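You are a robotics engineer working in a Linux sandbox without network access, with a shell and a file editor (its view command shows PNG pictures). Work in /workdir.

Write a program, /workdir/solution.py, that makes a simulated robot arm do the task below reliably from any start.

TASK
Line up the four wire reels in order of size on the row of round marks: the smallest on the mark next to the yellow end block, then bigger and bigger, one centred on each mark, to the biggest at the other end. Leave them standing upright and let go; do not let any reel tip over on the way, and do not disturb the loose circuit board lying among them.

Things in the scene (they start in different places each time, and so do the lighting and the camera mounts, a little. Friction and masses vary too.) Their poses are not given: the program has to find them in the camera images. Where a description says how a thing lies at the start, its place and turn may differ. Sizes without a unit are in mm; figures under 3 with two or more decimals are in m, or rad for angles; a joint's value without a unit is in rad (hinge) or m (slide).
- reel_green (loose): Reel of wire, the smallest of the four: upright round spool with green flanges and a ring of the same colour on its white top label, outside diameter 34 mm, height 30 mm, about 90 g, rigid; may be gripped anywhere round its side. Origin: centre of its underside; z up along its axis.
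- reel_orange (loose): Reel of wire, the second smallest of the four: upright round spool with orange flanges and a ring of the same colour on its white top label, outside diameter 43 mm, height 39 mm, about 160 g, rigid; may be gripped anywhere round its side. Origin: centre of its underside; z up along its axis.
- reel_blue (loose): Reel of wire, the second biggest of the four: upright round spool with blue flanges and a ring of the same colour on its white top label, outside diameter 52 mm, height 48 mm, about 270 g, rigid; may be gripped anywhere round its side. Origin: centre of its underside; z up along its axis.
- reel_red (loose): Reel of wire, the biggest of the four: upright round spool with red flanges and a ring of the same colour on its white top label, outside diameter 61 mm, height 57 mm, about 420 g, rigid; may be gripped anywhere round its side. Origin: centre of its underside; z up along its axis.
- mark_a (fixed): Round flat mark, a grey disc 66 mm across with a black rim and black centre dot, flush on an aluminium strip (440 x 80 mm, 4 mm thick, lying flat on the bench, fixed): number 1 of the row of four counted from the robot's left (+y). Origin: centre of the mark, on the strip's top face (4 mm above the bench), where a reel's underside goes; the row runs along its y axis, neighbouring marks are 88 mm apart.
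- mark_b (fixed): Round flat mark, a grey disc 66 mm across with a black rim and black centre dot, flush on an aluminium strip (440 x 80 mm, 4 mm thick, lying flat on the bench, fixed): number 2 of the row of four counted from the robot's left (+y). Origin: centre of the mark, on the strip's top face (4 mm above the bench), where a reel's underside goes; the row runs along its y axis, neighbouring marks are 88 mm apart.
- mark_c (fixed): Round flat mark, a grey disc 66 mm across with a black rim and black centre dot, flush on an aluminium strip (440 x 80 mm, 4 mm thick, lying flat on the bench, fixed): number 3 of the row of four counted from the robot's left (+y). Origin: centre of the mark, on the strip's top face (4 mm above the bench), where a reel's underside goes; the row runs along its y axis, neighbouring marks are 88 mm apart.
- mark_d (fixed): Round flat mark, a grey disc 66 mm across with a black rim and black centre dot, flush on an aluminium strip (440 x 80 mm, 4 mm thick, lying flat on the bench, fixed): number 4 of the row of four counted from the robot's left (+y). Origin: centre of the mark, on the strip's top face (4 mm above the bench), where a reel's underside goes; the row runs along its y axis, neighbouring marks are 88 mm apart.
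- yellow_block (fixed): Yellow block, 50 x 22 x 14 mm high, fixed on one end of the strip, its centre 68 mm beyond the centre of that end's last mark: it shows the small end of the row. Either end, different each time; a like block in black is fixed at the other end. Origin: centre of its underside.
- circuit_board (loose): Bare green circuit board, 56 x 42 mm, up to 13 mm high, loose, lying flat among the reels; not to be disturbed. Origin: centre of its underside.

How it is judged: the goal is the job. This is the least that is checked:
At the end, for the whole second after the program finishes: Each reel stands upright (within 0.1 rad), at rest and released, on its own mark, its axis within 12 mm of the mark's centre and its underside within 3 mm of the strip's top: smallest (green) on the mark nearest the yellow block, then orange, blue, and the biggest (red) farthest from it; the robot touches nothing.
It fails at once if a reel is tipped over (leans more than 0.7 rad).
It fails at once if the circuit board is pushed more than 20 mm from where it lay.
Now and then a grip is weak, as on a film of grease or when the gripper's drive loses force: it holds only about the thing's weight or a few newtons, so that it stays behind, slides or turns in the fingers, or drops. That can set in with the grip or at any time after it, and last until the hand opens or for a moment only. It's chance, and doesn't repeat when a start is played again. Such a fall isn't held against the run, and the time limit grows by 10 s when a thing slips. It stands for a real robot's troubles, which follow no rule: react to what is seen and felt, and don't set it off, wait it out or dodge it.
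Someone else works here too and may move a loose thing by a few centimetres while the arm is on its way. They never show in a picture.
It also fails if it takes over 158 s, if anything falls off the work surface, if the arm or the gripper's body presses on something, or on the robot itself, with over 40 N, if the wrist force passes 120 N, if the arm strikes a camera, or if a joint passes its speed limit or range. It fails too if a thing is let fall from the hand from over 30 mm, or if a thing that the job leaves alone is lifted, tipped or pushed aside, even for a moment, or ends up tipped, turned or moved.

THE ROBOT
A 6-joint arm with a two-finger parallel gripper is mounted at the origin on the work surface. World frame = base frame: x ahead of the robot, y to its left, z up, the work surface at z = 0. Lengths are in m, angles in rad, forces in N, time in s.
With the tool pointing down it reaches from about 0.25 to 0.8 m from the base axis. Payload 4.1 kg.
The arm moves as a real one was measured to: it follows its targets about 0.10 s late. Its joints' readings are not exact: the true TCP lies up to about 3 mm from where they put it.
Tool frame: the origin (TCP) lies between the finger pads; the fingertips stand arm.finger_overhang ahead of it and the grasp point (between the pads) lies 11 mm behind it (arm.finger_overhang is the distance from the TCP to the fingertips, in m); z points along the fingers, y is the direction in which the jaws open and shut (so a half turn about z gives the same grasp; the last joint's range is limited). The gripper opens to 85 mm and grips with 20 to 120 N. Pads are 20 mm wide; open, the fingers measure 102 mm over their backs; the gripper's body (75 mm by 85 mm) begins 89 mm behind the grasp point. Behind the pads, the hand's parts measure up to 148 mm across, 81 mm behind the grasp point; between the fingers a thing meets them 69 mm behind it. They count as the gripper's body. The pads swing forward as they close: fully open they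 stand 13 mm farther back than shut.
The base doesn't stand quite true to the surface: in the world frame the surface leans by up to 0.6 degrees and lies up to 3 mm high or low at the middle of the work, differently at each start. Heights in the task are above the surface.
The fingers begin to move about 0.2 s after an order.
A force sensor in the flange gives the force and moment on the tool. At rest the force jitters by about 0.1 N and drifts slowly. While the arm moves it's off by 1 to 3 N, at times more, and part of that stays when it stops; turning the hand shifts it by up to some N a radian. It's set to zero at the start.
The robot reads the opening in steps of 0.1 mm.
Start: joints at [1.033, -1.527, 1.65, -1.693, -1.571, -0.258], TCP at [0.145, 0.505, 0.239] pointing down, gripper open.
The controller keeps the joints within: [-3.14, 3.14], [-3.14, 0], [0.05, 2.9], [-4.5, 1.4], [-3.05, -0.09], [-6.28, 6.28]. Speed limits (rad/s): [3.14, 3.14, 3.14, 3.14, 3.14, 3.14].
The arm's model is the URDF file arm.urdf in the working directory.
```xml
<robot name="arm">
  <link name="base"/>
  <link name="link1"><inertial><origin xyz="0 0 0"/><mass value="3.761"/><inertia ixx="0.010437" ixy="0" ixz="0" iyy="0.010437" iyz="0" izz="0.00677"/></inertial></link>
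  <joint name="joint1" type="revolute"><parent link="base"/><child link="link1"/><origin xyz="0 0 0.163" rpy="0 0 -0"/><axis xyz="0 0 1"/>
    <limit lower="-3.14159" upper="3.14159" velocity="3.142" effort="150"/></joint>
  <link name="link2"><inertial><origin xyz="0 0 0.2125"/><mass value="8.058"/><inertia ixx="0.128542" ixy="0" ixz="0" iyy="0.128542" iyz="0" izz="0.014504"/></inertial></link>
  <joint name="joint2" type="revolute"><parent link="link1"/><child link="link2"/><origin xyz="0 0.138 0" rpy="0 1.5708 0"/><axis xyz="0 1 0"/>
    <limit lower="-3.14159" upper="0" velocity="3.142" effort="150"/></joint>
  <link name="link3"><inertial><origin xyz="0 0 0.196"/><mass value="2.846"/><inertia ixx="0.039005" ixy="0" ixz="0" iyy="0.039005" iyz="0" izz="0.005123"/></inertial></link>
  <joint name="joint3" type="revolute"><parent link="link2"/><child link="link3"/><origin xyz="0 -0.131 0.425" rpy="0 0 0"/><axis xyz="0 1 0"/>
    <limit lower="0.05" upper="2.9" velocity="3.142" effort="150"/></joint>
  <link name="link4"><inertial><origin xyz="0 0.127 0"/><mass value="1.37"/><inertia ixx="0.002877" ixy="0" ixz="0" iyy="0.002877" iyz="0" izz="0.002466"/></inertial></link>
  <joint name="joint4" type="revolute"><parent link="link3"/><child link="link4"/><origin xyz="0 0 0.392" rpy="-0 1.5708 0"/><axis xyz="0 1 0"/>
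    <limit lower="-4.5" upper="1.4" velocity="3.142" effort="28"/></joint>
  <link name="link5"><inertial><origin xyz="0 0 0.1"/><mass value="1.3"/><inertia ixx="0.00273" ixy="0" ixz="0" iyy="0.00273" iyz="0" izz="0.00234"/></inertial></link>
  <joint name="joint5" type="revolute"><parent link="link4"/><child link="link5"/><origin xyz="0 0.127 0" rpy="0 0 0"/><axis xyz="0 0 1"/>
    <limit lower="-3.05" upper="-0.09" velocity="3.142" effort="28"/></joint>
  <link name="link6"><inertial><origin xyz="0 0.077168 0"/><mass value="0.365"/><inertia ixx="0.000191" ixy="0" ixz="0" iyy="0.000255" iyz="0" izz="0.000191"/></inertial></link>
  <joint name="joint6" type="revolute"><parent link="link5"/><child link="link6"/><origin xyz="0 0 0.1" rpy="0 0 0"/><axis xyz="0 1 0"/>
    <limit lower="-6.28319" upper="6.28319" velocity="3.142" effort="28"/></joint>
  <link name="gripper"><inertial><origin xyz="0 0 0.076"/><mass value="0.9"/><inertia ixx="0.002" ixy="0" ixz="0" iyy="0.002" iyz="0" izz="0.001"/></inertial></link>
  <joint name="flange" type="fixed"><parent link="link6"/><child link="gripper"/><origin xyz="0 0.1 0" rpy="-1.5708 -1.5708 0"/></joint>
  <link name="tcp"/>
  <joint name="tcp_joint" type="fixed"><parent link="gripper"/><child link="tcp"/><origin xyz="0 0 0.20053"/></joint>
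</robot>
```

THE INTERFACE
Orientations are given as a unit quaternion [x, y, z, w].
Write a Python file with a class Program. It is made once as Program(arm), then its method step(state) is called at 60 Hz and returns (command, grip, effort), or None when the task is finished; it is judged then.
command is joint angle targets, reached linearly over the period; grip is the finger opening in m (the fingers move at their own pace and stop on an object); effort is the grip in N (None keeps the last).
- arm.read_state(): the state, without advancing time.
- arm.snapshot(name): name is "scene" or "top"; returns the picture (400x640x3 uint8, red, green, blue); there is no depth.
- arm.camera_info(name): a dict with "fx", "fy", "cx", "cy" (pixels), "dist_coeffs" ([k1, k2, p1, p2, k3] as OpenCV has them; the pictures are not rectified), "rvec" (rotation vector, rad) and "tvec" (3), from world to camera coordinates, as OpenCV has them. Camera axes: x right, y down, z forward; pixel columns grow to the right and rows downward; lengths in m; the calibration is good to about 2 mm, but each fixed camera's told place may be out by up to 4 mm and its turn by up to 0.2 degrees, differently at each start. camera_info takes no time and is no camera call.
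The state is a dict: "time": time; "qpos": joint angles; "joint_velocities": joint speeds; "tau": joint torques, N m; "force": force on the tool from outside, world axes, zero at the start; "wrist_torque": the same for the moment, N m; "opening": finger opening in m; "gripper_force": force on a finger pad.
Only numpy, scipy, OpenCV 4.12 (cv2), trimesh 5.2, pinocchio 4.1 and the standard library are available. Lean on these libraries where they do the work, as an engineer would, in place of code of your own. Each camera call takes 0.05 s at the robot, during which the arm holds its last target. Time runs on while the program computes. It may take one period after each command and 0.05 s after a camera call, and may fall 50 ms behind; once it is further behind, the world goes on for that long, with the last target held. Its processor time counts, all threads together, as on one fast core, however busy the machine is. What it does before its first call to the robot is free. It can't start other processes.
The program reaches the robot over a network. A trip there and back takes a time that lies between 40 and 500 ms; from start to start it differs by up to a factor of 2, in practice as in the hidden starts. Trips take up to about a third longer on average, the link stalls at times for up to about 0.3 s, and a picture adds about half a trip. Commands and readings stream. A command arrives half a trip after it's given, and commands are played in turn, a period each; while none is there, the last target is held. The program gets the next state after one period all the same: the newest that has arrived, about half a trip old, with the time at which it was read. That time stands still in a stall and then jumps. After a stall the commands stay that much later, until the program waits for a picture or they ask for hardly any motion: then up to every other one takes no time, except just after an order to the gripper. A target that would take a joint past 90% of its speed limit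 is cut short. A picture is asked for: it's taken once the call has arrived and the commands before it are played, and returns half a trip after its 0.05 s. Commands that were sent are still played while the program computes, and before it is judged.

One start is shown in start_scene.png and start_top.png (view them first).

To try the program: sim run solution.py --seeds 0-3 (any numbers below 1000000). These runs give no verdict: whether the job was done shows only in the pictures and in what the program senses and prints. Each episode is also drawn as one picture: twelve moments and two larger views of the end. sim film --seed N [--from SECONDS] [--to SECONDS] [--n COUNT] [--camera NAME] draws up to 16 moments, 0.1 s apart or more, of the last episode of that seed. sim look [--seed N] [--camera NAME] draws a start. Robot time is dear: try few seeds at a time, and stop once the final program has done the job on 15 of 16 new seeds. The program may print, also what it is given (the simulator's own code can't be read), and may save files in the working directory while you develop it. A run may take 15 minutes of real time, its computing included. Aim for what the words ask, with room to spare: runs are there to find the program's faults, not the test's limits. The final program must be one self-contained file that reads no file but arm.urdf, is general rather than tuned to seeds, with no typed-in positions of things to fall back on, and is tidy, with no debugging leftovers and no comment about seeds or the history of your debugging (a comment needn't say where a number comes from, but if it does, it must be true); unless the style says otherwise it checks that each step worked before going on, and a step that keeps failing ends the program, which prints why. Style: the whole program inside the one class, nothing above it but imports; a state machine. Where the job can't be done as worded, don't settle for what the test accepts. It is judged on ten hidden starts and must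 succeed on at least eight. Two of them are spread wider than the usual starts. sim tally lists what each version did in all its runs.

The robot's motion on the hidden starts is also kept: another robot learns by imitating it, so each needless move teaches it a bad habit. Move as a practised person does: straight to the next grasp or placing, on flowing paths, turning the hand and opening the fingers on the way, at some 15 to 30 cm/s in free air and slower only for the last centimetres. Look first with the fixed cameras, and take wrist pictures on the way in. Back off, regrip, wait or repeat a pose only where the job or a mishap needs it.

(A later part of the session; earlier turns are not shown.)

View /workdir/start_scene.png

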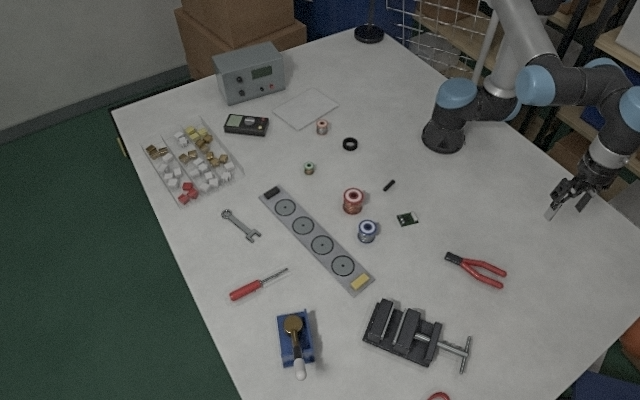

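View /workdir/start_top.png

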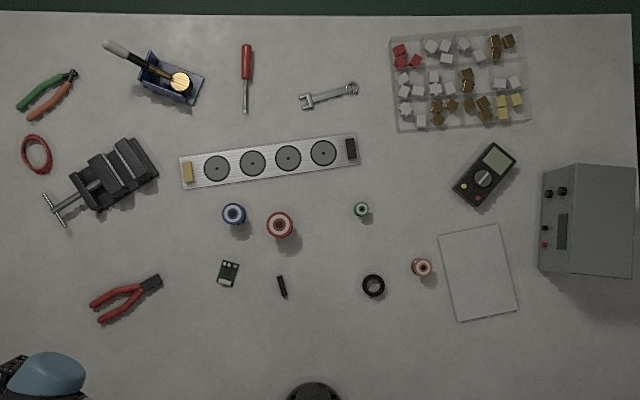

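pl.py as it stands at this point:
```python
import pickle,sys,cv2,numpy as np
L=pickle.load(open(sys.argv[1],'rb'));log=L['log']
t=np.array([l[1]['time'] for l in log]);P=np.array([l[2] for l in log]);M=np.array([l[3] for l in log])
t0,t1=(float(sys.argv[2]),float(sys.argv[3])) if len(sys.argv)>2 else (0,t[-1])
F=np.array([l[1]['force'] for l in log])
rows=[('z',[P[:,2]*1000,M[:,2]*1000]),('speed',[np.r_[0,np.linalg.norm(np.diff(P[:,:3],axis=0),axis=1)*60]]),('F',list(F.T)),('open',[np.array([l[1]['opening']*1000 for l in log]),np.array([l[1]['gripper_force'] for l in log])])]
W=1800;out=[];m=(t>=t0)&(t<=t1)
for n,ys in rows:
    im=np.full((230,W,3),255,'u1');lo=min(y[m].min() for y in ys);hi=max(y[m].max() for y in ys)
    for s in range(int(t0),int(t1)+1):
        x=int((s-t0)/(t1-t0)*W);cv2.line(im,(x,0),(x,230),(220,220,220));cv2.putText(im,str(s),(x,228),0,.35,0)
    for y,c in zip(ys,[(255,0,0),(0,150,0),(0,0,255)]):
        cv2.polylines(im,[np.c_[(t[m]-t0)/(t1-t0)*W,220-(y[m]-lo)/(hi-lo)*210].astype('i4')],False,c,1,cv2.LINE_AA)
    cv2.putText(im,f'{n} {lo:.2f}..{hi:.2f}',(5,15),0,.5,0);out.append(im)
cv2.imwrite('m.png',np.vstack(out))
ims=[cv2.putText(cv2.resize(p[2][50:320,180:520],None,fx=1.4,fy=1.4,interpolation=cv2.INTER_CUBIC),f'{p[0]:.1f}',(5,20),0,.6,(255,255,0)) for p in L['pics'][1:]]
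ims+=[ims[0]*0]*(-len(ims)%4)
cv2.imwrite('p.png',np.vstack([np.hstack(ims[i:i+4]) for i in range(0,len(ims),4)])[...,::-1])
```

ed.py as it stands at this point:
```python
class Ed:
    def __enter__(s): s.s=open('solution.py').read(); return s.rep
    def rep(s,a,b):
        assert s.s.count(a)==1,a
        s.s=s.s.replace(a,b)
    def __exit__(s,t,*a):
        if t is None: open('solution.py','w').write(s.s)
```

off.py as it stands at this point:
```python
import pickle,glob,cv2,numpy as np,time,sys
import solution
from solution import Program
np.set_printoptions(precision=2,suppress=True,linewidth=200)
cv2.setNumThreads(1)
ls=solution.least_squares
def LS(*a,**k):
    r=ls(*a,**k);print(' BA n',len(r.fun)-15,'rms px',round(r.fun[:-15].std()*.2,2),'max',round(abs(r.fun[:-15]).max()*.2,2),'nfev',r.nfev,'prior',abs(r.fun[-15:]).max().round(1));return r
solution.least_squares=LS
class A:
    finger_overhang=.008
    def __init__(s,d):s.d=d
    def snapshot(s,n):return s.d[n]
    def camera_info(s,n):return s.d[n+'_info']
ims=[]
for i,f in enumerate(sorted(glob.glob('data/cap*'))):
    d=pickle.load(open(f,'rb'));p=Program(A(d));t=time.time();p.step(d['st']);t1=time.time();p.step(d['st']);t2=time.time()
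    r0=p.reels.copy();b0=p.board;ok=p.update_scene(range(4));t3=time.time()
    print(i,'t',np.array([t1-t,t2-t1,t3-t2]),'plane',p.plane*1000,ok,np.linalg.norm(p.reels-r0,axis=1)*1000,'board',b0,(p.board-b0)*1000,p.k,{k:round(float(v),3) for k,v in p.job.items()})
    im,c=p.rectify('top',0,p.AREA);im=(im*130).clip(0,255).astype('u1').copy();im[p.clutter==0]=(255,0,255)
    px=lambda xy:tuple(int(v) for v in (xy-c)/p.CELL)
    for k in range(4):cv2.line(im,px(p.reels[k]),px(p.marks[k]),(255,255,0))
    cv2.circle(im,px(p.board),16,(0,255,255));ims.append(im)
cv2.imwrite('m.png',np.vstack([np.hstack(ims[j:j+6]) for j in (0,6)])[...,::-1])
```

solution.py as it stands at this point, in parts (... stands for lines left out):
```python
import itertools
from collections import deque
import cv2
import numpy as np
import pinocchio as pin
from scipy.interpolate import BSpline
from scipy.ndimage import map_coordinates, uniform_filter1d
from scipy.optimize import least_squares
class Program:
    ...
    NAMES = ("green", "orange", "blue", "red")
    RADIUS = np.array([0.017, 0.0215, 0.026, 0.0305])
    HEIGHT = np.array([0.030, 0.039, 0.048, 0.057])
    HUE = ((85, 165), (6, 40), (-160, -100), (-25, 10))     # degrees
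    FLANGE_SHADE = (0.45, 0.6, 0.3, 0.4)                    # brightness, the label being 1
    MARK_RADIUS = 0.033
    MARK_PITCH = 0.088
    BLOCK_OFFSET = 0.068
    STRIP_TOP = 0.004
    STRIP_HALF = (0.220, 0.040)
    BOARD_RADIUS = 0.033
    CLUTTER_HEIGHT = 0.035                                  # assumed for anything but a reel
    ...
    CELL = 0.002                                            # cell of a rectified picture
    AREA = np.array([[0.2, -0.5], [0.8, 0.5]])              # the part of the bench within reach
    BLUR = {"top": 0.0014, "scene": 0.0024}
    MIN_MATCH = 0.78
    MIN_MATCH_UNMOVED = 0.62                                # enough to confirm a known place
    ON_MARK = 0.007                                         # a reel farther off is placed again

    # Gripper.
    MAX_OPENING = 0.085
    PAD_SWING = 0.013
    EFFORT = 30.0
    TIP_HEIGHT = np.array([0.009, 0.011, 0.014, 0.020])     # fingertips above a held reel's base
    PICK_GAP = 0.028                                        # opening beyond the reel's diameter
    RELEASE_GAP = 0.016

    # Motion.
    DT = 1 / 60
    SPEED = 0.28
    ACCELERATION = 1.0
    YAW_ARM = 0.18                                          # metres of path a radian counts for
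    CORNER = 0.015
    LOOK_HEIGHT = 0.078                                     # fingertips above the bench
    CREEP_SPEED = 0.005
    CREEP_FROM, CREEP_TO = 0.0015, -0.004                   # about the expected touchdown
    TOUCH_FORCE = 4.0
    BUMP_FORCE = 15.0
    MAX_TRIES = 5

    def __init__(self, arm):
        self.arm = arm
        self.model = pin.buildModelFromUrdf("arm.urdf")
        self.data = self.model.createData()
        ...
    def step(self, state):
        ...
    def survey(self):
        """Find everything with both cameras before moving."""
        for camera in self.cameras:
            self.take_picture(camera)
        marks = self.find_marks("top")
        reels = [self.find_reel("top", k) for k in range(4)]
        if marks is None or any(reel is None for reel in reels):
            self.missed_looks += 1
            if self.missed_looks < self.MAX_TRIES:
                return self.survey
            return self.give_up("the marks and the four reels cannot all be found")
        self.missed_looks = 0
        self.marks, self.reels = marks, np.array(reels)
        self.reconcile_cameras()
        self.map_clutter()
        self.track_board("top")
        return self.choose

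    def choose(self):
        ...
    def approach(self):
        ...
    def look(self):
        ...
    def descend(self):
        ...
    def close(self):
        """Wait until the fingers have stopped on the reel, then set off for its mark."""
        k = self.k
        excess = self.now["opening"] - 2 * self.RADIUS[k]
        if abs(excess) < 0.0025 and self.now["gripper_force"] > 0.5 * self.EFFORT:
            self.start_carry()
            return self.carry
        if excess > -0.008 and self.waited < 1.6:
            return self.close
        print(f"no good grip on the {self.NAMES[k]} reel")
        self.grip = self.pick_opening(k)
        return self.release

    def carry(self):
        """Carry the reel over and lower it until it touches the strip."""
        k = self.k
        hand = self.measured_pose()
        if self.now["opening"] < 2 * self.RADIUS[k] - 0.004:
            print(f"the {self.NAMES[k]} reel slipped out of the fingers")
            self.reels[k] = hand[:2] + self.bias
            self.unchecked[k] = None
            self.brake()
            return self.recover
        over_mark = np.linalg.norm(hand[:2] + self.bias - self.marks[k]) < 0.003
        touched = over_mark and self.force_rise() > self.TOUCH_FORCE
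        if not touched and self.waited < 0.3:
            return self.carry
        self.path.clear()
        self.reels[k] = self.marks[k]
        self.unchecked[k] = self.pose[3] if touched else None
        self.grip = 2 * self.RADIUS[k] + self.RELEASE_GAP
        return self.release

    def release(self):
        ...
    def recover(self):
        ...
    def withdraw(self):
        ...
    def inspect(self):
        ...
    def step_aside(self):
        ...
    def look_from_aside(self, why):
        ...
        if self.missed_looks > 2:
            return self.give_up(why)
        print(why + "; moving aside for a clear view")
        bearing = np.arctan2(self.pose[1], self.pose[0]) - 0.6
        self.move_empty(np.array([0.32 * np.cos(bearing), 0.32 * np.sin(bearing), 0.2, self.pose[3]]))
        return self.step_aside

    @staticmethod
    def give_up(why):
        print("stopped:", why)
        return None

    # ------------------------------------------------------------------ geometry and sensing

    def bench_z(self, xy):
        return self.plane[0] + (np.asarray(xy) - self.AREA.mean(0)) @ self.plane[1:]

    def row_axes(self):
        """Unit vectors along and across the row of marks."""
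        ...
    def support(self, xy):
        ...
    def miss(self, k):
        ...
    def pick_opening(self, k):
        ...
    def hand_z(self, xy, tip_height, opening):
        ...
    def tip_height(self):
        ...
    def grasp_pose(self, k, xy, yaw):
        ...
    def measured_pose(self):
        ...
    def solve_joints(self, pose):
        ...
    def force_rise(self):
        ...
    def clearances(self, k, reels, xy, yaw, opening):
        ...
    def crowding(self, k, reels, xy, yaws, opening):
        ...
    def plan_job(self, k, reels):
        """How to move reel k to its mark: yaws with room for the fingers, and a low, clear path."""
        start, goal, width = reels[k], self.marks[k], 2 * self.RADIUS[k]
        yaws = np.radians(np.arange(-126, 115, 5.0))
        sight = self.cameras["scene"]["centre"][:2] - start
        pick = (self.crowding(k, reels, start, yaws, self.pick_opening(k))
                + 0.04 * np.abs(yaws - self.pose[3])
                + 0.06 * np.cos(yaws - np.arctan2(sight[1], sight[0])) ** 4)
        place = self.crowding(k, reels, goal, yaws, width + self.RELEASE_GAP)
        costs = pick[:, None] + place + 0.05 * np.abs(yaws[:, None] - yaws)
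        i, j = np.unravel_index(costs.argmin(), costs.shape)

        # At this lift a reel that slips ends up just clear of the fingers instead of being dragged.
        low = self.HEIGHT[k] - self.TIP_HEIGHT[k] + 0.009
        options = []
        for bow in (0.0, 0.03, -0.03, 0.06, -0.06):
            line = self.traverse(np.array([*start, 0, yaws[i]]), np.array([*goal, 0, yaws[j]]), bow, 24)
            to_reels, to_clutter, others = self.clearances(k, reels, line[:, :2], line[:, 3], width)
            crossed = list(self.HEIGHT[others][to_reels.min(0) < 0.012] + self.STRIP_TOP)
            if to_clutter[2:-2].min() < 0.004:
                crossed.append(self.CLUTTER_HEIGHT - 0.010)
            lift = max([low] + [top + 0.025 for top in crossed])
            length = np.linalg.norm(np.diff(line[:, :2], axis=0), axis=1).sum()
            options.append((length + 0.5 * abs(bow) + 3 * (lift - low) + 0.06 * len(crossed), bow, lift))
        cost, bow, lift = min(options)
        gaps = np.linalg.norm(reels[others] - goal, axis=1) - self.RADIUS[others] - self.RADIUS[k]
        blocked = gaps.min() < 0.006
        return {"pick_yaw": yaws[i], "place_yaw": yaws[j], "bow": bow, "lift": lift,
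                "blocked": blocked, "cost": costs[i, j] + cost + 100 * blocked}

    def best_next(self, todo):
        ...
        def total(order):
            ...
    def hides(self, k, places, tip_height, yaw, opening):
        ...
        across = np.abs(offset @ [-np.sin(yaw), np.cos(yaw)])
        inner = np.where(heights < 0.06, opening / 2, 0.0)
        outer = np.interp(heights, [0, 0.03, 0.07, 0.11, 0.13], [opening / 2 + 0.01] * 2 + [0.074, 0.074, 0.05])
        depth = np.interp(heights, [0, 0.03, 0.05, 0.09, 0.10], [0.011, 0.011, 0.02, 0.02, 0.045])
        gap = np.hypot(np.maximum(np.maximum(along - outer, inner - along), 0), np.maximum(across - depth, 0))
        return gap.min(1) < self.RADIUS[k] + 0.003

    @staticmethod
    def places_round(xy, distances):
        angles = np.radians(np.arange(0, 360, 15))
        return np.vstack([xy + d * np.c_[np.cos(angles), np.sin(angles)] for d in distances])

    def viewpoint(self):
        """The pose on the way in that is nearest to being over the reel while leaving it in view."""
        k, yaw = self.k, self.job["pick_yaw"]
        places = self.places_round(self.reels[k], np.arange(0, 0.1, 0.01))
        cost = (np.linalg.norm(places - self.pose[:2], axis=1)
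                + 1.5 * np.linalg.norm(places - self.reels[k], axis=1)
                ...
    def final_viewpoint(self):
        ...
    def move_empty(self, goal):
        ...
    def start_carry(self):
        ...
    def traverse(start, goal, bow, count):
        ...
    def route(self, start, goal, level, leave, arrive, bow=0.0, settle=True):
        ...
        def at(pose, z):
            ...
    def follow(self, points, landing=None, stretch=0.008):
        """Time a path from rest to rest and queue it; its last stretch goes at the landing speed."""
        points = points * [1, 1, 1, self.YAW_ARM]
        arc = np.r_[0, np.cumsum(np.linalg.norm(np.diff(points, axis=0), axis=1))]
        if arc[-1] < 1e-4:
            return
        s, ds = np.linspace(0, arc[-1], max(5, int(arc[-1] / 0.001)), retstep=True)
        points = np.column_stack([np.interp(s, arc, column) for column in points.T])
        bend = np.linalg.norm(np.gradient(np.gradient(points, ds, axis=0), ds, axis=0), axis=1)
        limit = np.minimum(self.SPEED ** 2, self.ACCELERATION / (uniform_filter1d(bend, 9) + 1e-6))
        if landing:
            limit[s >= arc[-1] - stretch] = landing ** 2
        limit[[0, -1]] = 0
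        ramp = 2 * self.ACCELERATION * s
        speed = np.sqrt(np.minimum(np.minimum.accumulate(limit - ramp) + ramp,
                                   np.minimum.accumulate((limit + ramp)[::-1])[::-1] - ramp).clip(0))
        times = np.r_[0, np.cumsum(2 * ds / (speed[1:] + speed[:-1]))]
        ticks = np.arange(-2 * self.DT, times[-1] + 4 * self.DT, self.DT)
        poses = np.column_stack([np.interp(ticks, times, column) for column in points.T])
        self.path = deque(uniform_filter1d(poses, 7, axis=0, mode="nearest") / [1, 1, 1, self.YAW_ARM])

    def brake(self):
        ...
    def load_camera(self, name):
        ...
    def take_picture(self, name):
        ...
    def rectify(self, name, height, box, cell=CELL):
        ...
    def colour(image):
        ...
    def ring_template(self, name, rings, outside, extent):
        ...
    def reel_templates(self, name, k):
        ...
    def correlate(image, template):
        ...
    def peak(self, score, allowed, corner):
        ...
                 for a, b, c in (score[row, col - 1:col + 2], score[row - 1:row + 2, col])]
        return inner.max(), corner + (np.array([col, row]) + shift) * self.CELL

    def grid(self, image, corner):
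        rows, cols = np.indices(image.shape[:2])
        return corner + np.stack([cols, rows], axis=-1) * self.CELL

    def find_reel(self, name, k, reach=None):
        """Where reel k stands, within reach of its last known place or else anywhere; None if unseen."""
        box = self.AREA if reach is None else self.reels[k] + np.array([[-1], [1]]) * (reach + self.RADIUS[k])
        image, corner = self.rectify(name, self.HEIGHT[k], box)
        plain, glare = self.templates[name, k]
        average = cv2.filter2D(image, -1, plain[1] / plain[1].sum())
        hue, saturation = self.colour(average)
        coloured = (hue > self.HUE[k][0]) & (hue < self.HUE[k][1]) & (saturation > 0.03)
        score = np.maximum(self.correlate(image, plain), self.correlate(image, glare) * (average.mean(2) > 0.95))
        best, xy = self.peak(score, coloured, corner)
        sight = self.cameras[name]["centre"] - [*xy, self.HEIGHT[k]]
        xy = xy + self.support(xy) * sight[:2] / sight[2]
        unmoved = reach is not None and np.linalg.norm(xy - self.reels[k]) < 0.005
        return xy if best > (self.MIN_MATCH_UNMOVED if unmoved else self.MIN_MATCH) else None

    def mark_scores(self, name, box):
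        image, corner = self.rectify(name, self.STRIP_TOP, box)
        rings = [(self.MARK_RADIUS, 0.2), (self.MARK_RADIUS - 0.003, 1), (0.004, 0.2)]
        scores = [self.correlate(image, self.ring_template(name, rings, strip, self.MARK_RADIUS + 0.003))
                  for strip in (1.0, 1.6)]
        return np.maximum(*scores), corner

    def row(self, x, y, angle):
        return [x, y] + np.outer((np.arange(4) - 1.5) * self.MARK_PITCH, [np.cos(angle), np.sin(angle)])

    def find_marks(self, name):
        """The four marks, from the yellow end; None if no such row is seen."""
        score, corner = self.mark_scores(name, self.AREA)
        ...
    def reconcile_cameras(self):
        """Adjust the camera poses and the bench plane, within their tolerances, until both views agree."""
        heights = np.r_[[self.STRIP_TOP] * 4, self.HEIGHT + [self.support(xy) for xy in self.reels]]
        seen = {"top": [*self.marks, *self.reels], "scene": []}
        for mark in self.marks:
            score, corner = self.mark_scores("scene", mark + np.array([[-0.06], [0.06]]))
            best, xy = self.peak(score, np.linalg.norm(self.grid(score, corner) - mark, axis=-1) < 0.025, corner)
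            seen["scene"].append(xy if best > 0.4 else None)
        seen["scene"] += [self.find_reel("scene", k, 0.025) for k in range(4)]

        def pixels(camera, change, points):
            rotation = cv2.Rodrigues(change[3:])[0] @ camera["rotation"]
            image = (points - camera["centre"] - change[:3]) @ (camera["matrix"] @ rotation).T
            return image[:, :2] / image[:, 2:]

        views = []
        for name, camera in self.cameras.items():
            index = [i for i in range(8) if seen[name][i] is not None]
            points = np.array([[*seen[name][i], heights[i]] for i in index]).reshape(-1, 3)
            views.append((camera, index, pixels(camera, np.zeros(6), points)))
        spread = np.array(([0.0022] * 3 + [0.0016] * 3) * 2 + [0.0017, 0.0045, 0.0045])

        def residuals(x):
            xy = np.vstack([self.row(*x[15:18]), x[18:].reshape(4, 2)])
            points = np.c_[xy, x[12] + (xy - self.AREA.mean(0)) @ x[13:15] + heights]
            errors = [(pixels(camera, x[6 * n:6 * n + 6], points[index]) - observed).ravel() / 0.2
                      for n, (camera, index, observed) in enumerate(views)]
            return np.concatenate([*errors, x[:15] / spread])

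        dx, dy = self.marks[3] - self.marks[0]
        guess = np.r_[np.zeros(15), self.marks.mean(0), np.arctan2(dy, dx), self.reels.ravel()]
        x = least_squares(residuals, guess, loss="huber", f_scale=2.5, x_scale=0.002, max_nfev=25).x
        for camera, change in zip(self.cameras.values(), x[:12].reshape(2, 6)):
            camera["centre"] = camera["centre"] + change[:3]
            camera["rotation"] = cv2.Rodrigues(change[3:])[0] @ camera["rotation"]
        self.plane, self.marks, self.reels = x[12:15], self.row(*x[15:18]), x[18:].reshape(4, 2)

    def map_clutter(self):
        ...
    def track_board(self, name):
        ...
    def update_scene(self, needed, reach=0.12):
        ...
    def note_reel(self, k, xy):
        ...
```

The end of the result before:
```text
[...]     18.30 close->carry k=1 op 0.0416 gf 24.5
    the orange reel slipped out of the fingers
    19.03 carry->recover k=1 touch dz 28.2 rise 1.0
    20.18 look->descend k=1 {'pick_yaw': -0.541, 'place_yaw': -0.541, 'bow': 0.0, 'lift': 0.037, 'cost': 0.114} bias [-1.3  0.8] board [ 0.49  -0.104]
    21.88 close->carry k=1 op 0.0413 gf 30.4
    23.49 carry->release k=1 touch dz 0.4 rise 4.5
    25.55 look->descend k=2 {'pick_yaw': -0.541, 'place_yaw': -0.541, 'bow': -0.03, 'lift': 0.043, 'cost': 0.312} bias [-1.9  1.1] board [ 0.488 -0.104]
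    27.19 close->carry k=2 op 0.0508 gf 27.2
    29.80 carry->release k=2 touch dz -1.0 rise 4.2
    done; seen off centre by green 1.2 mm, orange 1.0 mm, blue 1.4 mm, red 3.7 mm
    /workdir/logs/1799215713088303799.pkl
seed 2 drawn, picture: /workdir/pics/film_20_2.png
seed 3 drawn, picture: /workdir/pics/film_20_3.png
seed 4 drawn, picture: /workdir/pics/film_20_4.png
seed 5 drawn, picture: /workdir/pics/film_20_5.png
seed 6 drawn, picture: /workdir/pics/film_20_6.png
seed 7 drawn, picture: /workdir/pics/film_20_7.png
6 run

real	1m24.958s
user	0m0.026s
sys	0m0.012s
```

```bash
cd /workdir; python3 - <<'E'
import pickle,numpy as np
np.set_printoptions(precision=3,suppress=True)
for f,T,g in (('1799215670866411579',7.5,(.55,-.12)),('1799215667606446144',3.3,(.55,.10))):
    L=pickle.load(open(f'logs/{f}.pkl','rb'));log=L['log'];t=np.array([l[1]['time'] for l in log])
    for dt in(-1,-.6,-.3,-.1,0,.3):
        i=np.abs(t-T-dt).argmin();print(t[i],log[i][0],log[i][3],np.linalg.norm(log[i][3][:2]-g))
    print()
E
python3 pl.py logs/1799215713088303799.pkl 10 25
```

View /workdir/m.png

View /workdir/pics/film_20_3.png

```text
6.5 carry [ 0.525  0.182  0.068 -0.366] 0.30316349018037747
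6.9083 carry [ 0.587  0.086  0.068 -0.367] 0.20916372904145983
7.1917 carry [ 0.618  0.013  0.068 -0.366] 0.14909791518038903
7.3833 carry [ 0.633 -0.038  0.068 -0.367] 0.11641401785868087
7.5 carry [ 0.64  -0.067  0.067 -0.367] 0.10435989401435329
7.8 carry [ 0.645 -0.09   0.037 -0.367] 0.09956820983768142

2.2917 approach [ 0.173  0.473  0.218 -0.285] 0.5297263442926352
2.6917 approach [ 0.239  0.398  0.168 -0.314] 0.43038479885278974
3.0167 approach [ 0.293  0.337  0.128 -0.344] 0.3494670617163894
3.2 approach [ 0.324  0.303  0.105 -0.357] 0.3038808630276313
3.2333 look [ 0.329  0.296  0.1   -0.359] 0.2956093048424022
3.7667 descend [ 0.365  0.255  0.073 -0.367] 0.24155339846266694
```

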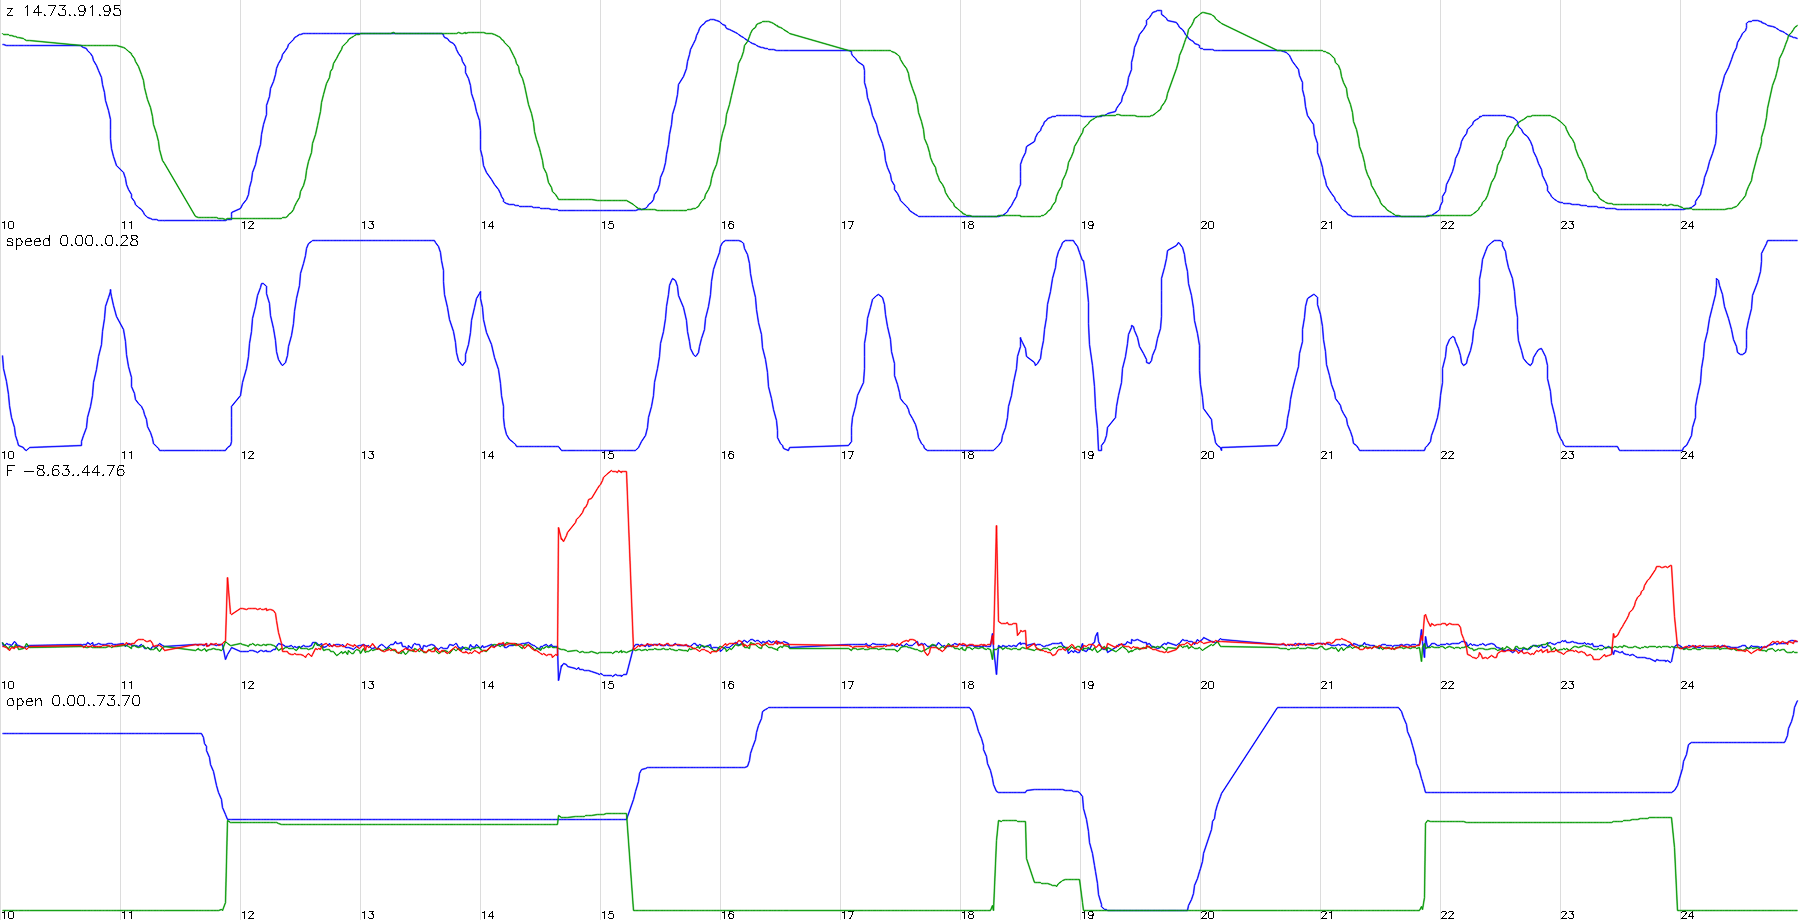

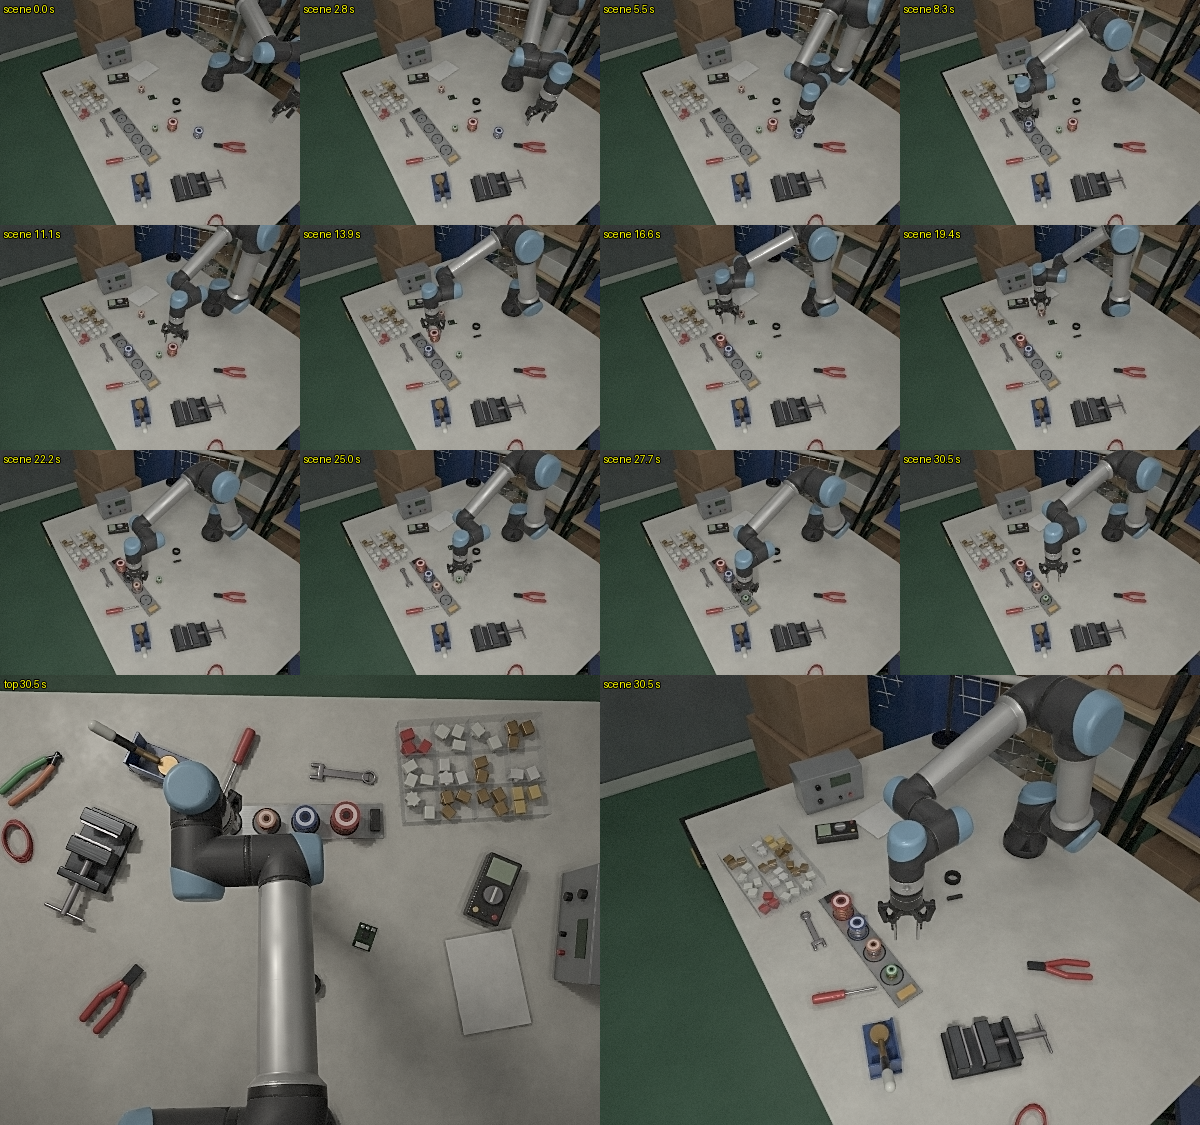

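```bash
cd /workdir; python3 - <<'E'
from ed import Ed
with Ed() as rep:
    rep("EFFORT = 30.0","EFFORT = 20.0                                           # light, so pads slide if a reel lands early")
    rep("    TOUCH_FORCE = 4.0\n    BUMP_FORCE = 15.0","    TOUCH_FORCE = 4.0\n    BUMP_FORCE = 12.0")
    rep('''        marks = self.find_marks("top")
        reels = [self.find_reel("top", k) for k in range(4)]
''','''        marks = self.from_either_camera(self.find_marks)
        reels = [self.from_either_camera(self.find_reel, k) for k in range(4)]
''')
    rep('''    def find_reel(self''','''    @staticmethod
    def from_either_camera(find, *what):
        found = find("top", *what)
        return find("scene", *what) if found is None else found

    def find_reel(self''')
    rep('''        seen = {"top": [*self.marks, *self.reels], "scene": []}
        for mark in self.marks:
            score, corner = self.mark_scores("scene", mark + np.array([[-0.06], [0.06]]))
            best, xy = self.peak(score, np.linalg.norm(self.grid(score, corner) - mark, axis=-1) < 0.025, corner)
            seen["scene"].append(xy if best > 0.4 else None)
        seen["scene"] += [self.find_reel("scene", k, 0.025) for k in range(4)]
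''','')
    rep('''            index = [i for i in range(8) if seen[name][i] is not None]
            points = np.array([[*seen[name][i], heights[i]] for i in index]).reshape(-1, 3)
''','''            seen = [self.find_mark(name, k) for k in range(4)] + [self.find_reel(name, k, 0.03) for k in range(4)]
            index = [i for i in range(8) if seen[i] is not None]
            points = np.array([[*seen[i], heights[i]] for i in index]).reshape(-1, 3)
''')
    rep('''    def row(self,''','''    def find_mark(self, name, k):
        """Where this camera sees mark k, near its known place; None if unseen."""
        score, corner = self.mark_scores(name, self.marks[k] + np.array([[-0.065], [0.065]]))
        best, xy = self.peak(score, np.linalg.norm(self.grid(score, corner) - self.marks[k], axis=-1) < 0.025, corner)
        return xy if best > 0.45 else None

    def row(self,''')
    rep('''        if abs(excess) < 0.0025 and self.now["gripper_force"] > 0.5 * self.EFFORT:''','''        if -0.004 < excess < 0.002 and self.now["gripper_force"] > 0.6 * self.EFFORT:''')
    rep('''2 * self.RADIUS[k] - 0.004:''','''2 * self.RADIUS[k] - 0.006:''')
    rep('''            self.unchecked[k] = None
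            self.brake()''','''            self.brake()''')
    rep('''        over_mark = np.linalg.norm(hand[:2] + self.bias - self.marks[k]) < 0.003
        touched = over_mark and self.force_rise() > self.TOUCH_FORCE
''','''        to_go = hand - self.grasp_pose(k, self.marks[k], hand[3])
        threshold = self.TOUCH_FORCE if to_go[2] < 0.004 else self.BUMP_FORCE
        touched = np.linalg.norm(to_go[:2]) < 0.003 and self.force_rise() > threshold
''')
    rep('''        self.unchecked[k] = self.pose[3] if touched else None
''','''        if touched:
            self.unchecked[k] = self.pose[3]
''')
    rep('''            lift = max([low] + [top + 0.025 for top in crossed])
''','''            # A loose reel beside the path is cleared too, in case someone moves it nearer.
            beside = (to_reels.min(0) < 0.035) & np.any(np.abs(reels - self.marks) > self.ON_MARK, axis=1)[others]
            lift = max([low, *(self.HEIGHT[others][beside] + 0.008), *np.add(crossed, 0.025)])
''')
    rep('''            limit[s >= arc[-1] - stretch] = landing ** 2
''','''            limit = np.minimum(limit, (landing + 12 * np.maximum(arc[-1] - stretch - s, 0)) ** 2)
''')
    rep("max(5, int(arc[-1] / 0.001))","max(5, int(arc[-1] / 0.0005))")
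    rep("uniform_filter1d(bend, 9)","uniform_filter1d(bend, 19)")
E
OMP_NUM_THREADS=1 python3 off.py | cut -c1-120; mkdir -p tops; for s in $(seq 100 159); do f=$(sim look --seed $s --camera top | awk '{print $2}'); mv $f tops/$s.png; done
cat > v5.py <<'E'
exec(open('off.py').read().split('ims=[]')[0])
D=[pickle.load(open(f,'rb')) for f in sorted(glob.glob('data/cap*'))];d=D[3]
ims=[];S=[];R=[];M=[]
for f in sorted(glob.glob('tops/*')):
    d['top']=cv2.imread(f)[...,::-1].copy();p=Program(A(d));p.take_picture('top')
    pk=p.peak;sc=[]
    def peak(*a):r=pk(*a);sc.append(r[0]);return r
    p.peak=peak
    m=p.find_marks('top');r=[p.find_reel('top',k) for k in range(4)]
    if m is None or any(x is None for x in r): print(f,'FAIL',np.array(sc));continue
    p.marks=m;p.reels=np.array(r);p.map_clutter();p.track_board('top');S.append(sc);R.append(r);M.append(m)
    im,c=p.rectify('top',0,p.AREA);im=(im*130).clip(0,255).astype('u1').copy();im[p.clutter==0]=(255,0,255)
    px=lambda xy:tuple(int(v) for v in (xy-c)/p.CELL)
    for k in range(4):cv2.line(im,px(p.reels[k]),px(p.marks[k]),[(0,255,0),(255,160,0),(0,80,255),(255,0,0)][k],2)
    if p.board is not None: cv2.circle(im,px(p.board),16,(0,255,255),2)
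    ims.append(cv2.resize(im,None,fx=.54,fy=.54,interpolation=cv2.INTER_AREA))
print(np.min(S,0),np.max(S,0));R=np.array(R).reshape(-1,2);M=np.array(M).reshape(-1,2);print(R.min(0),R.max(0),M.min(0),M.max(0))
ims+=[ims[0]*0]*(-len(ims)%12)
cv2.imwrite('m.png',np.vstack([np.hstack(ims[j:j+12]) for j in range(0,len(ims),12)])[...,::-1])
E
python3 v5.py
```

View /workdir/m.png

```text
 BA n 32 rms px 0.04 max 0.11 nfev 16 prior 1.3
0 t [1.15 0.06 0.11] plane [ 1.63 -0.05  5.03] True [0.56 0.12 0.36 0.16] board [0.48 0.23] [-1.63  2.28] 0 {'pick_yaw':
 BA n 32 rms px 0.04 max 0.09 nfev 12 prior 0.7
1 t [1.12 0.05 0.11] plane [-0.78 -0.97  1.94] True [0.29 0.04 0.31 0.11] board [0.48 0.16] [-0.9  1.8] 2 {'pick_yaw': -
 BA n 32 rms px 0.06 max 0.11 nfev 6 prior 1.1
2 t [0.98 0.04 0.08] plane [ 0.58 -1.42 -1.22] True [0.44 0.38 0.47 0.35] board [0.45 0.25] [-5.18  0.25] 2 {'pick_yaw':
 BA n 32 rms px 0.04 max 0.11 nfev 11 prior 1.3
3 t [1.15 0.05 0.12] plane [-0.41  5.72 -0.07] True [0.09 0.53 0.22 0.2 ] board [ 0.43 -0.13] [1.48 2.13] 2 {'pick_yaw':
 BA n 32 rms px 0.05 max 0.1 nfev 11 prior 1.2
4 t [1.16 0.05 0.12] plane [-0.14 -1.71  5.35] True [0.19 0.28 0.29 0.33] board [0.48 0.  ] [-0.55  2.12] 3 {'pick_yaw':
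 BA n 32 rms px 0.04 max 0.14 nfev 13 prior 1.4
5 t [1.16 0.05 0.13] plane [-0.29  2.16  6.3 ] True [0.64 0.06 0.56 0.12] board [ 0.44 -0.23] [1.18 3.11] 3 {'pick_yaw':
 BA n 32 rms px 0.03 max 0.09 nfev 12 prior 0.4
6 t [1.05 0.05 0.11] plane [0.26 1.48 1.38] True [0.49 0.07 0.21 0.01] board [ 0.49 -0.11] [0.32 1.65] 3 {'pick_yaw': -0
 BA n 32 rms px 0.06 max 0.15 nfev 9 prior 0.4
7 t [1.05 0.06 0.11] plane [ 0.07  0.93 -1.95] True [0.24 0.35 0.22 0.9 ] board [ 0.46 -0.12] [0. 0.] 2 {'pick_yaw': -0.
 BA n 32 rms px 0.04 max 0.1 nfev 10 prior 0.6
8 t [1.08 0.06 0.11] plane [ 0.58 -2.78 -0.02] True [0.1  0.13 0.36 0.12] board [ 0.48 -0.22] [-1.6  1.7] 0 {'pick_yaw':
 BA n 32 rms px 0.04 max 0.08 nfev 13 prior 0.8
9 t [1.09 0.05 0.11] plane [-0.3  -2.34 -0.71] True [0.29 0.29 0.08 0.2 ] board [0.44 0.26] [-2.08  1.01] 3 {'pick_yaw':
 BA n 32 rms px 0.03 max 0.07 nfev 9 prior 0.5
10 t [1.1  0.06 0.12] plane [ 0.1  -1.4   1.65] True [0.32 0.17 0.18 0.26] board [ 0.35 -0.24] [-1.47  1.13] 3 {'pick_ya
 BA n 32 rms px 0.04 max 0.1 nfev 10 prior 0.6
11 t [1.03 0.05 0.12] plane [-0.63  1.23 -2.65] True [0.14 0.22 0.11 0.22] board [ 0.42 -0.26] [-1.44  1.21] 3 {'pick_ya
tops/106.png FAIL [0.91 0.91 0.84 0.83 0.5  0.46 0.92 0.59 0.96 0.94]
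[0.83 0.77 0.77 0.7  0.45 0.41 0.87 0.9  0.9  0.9  0.66] [0.96 0.95 0.93 0.92 0.59 0.52 0.98 0.97 0.98 0.97 0.79]
[ 0.31 -0.31] [0.58 0.37] [ 0.49 -0.26] [0.68 0.33]
```

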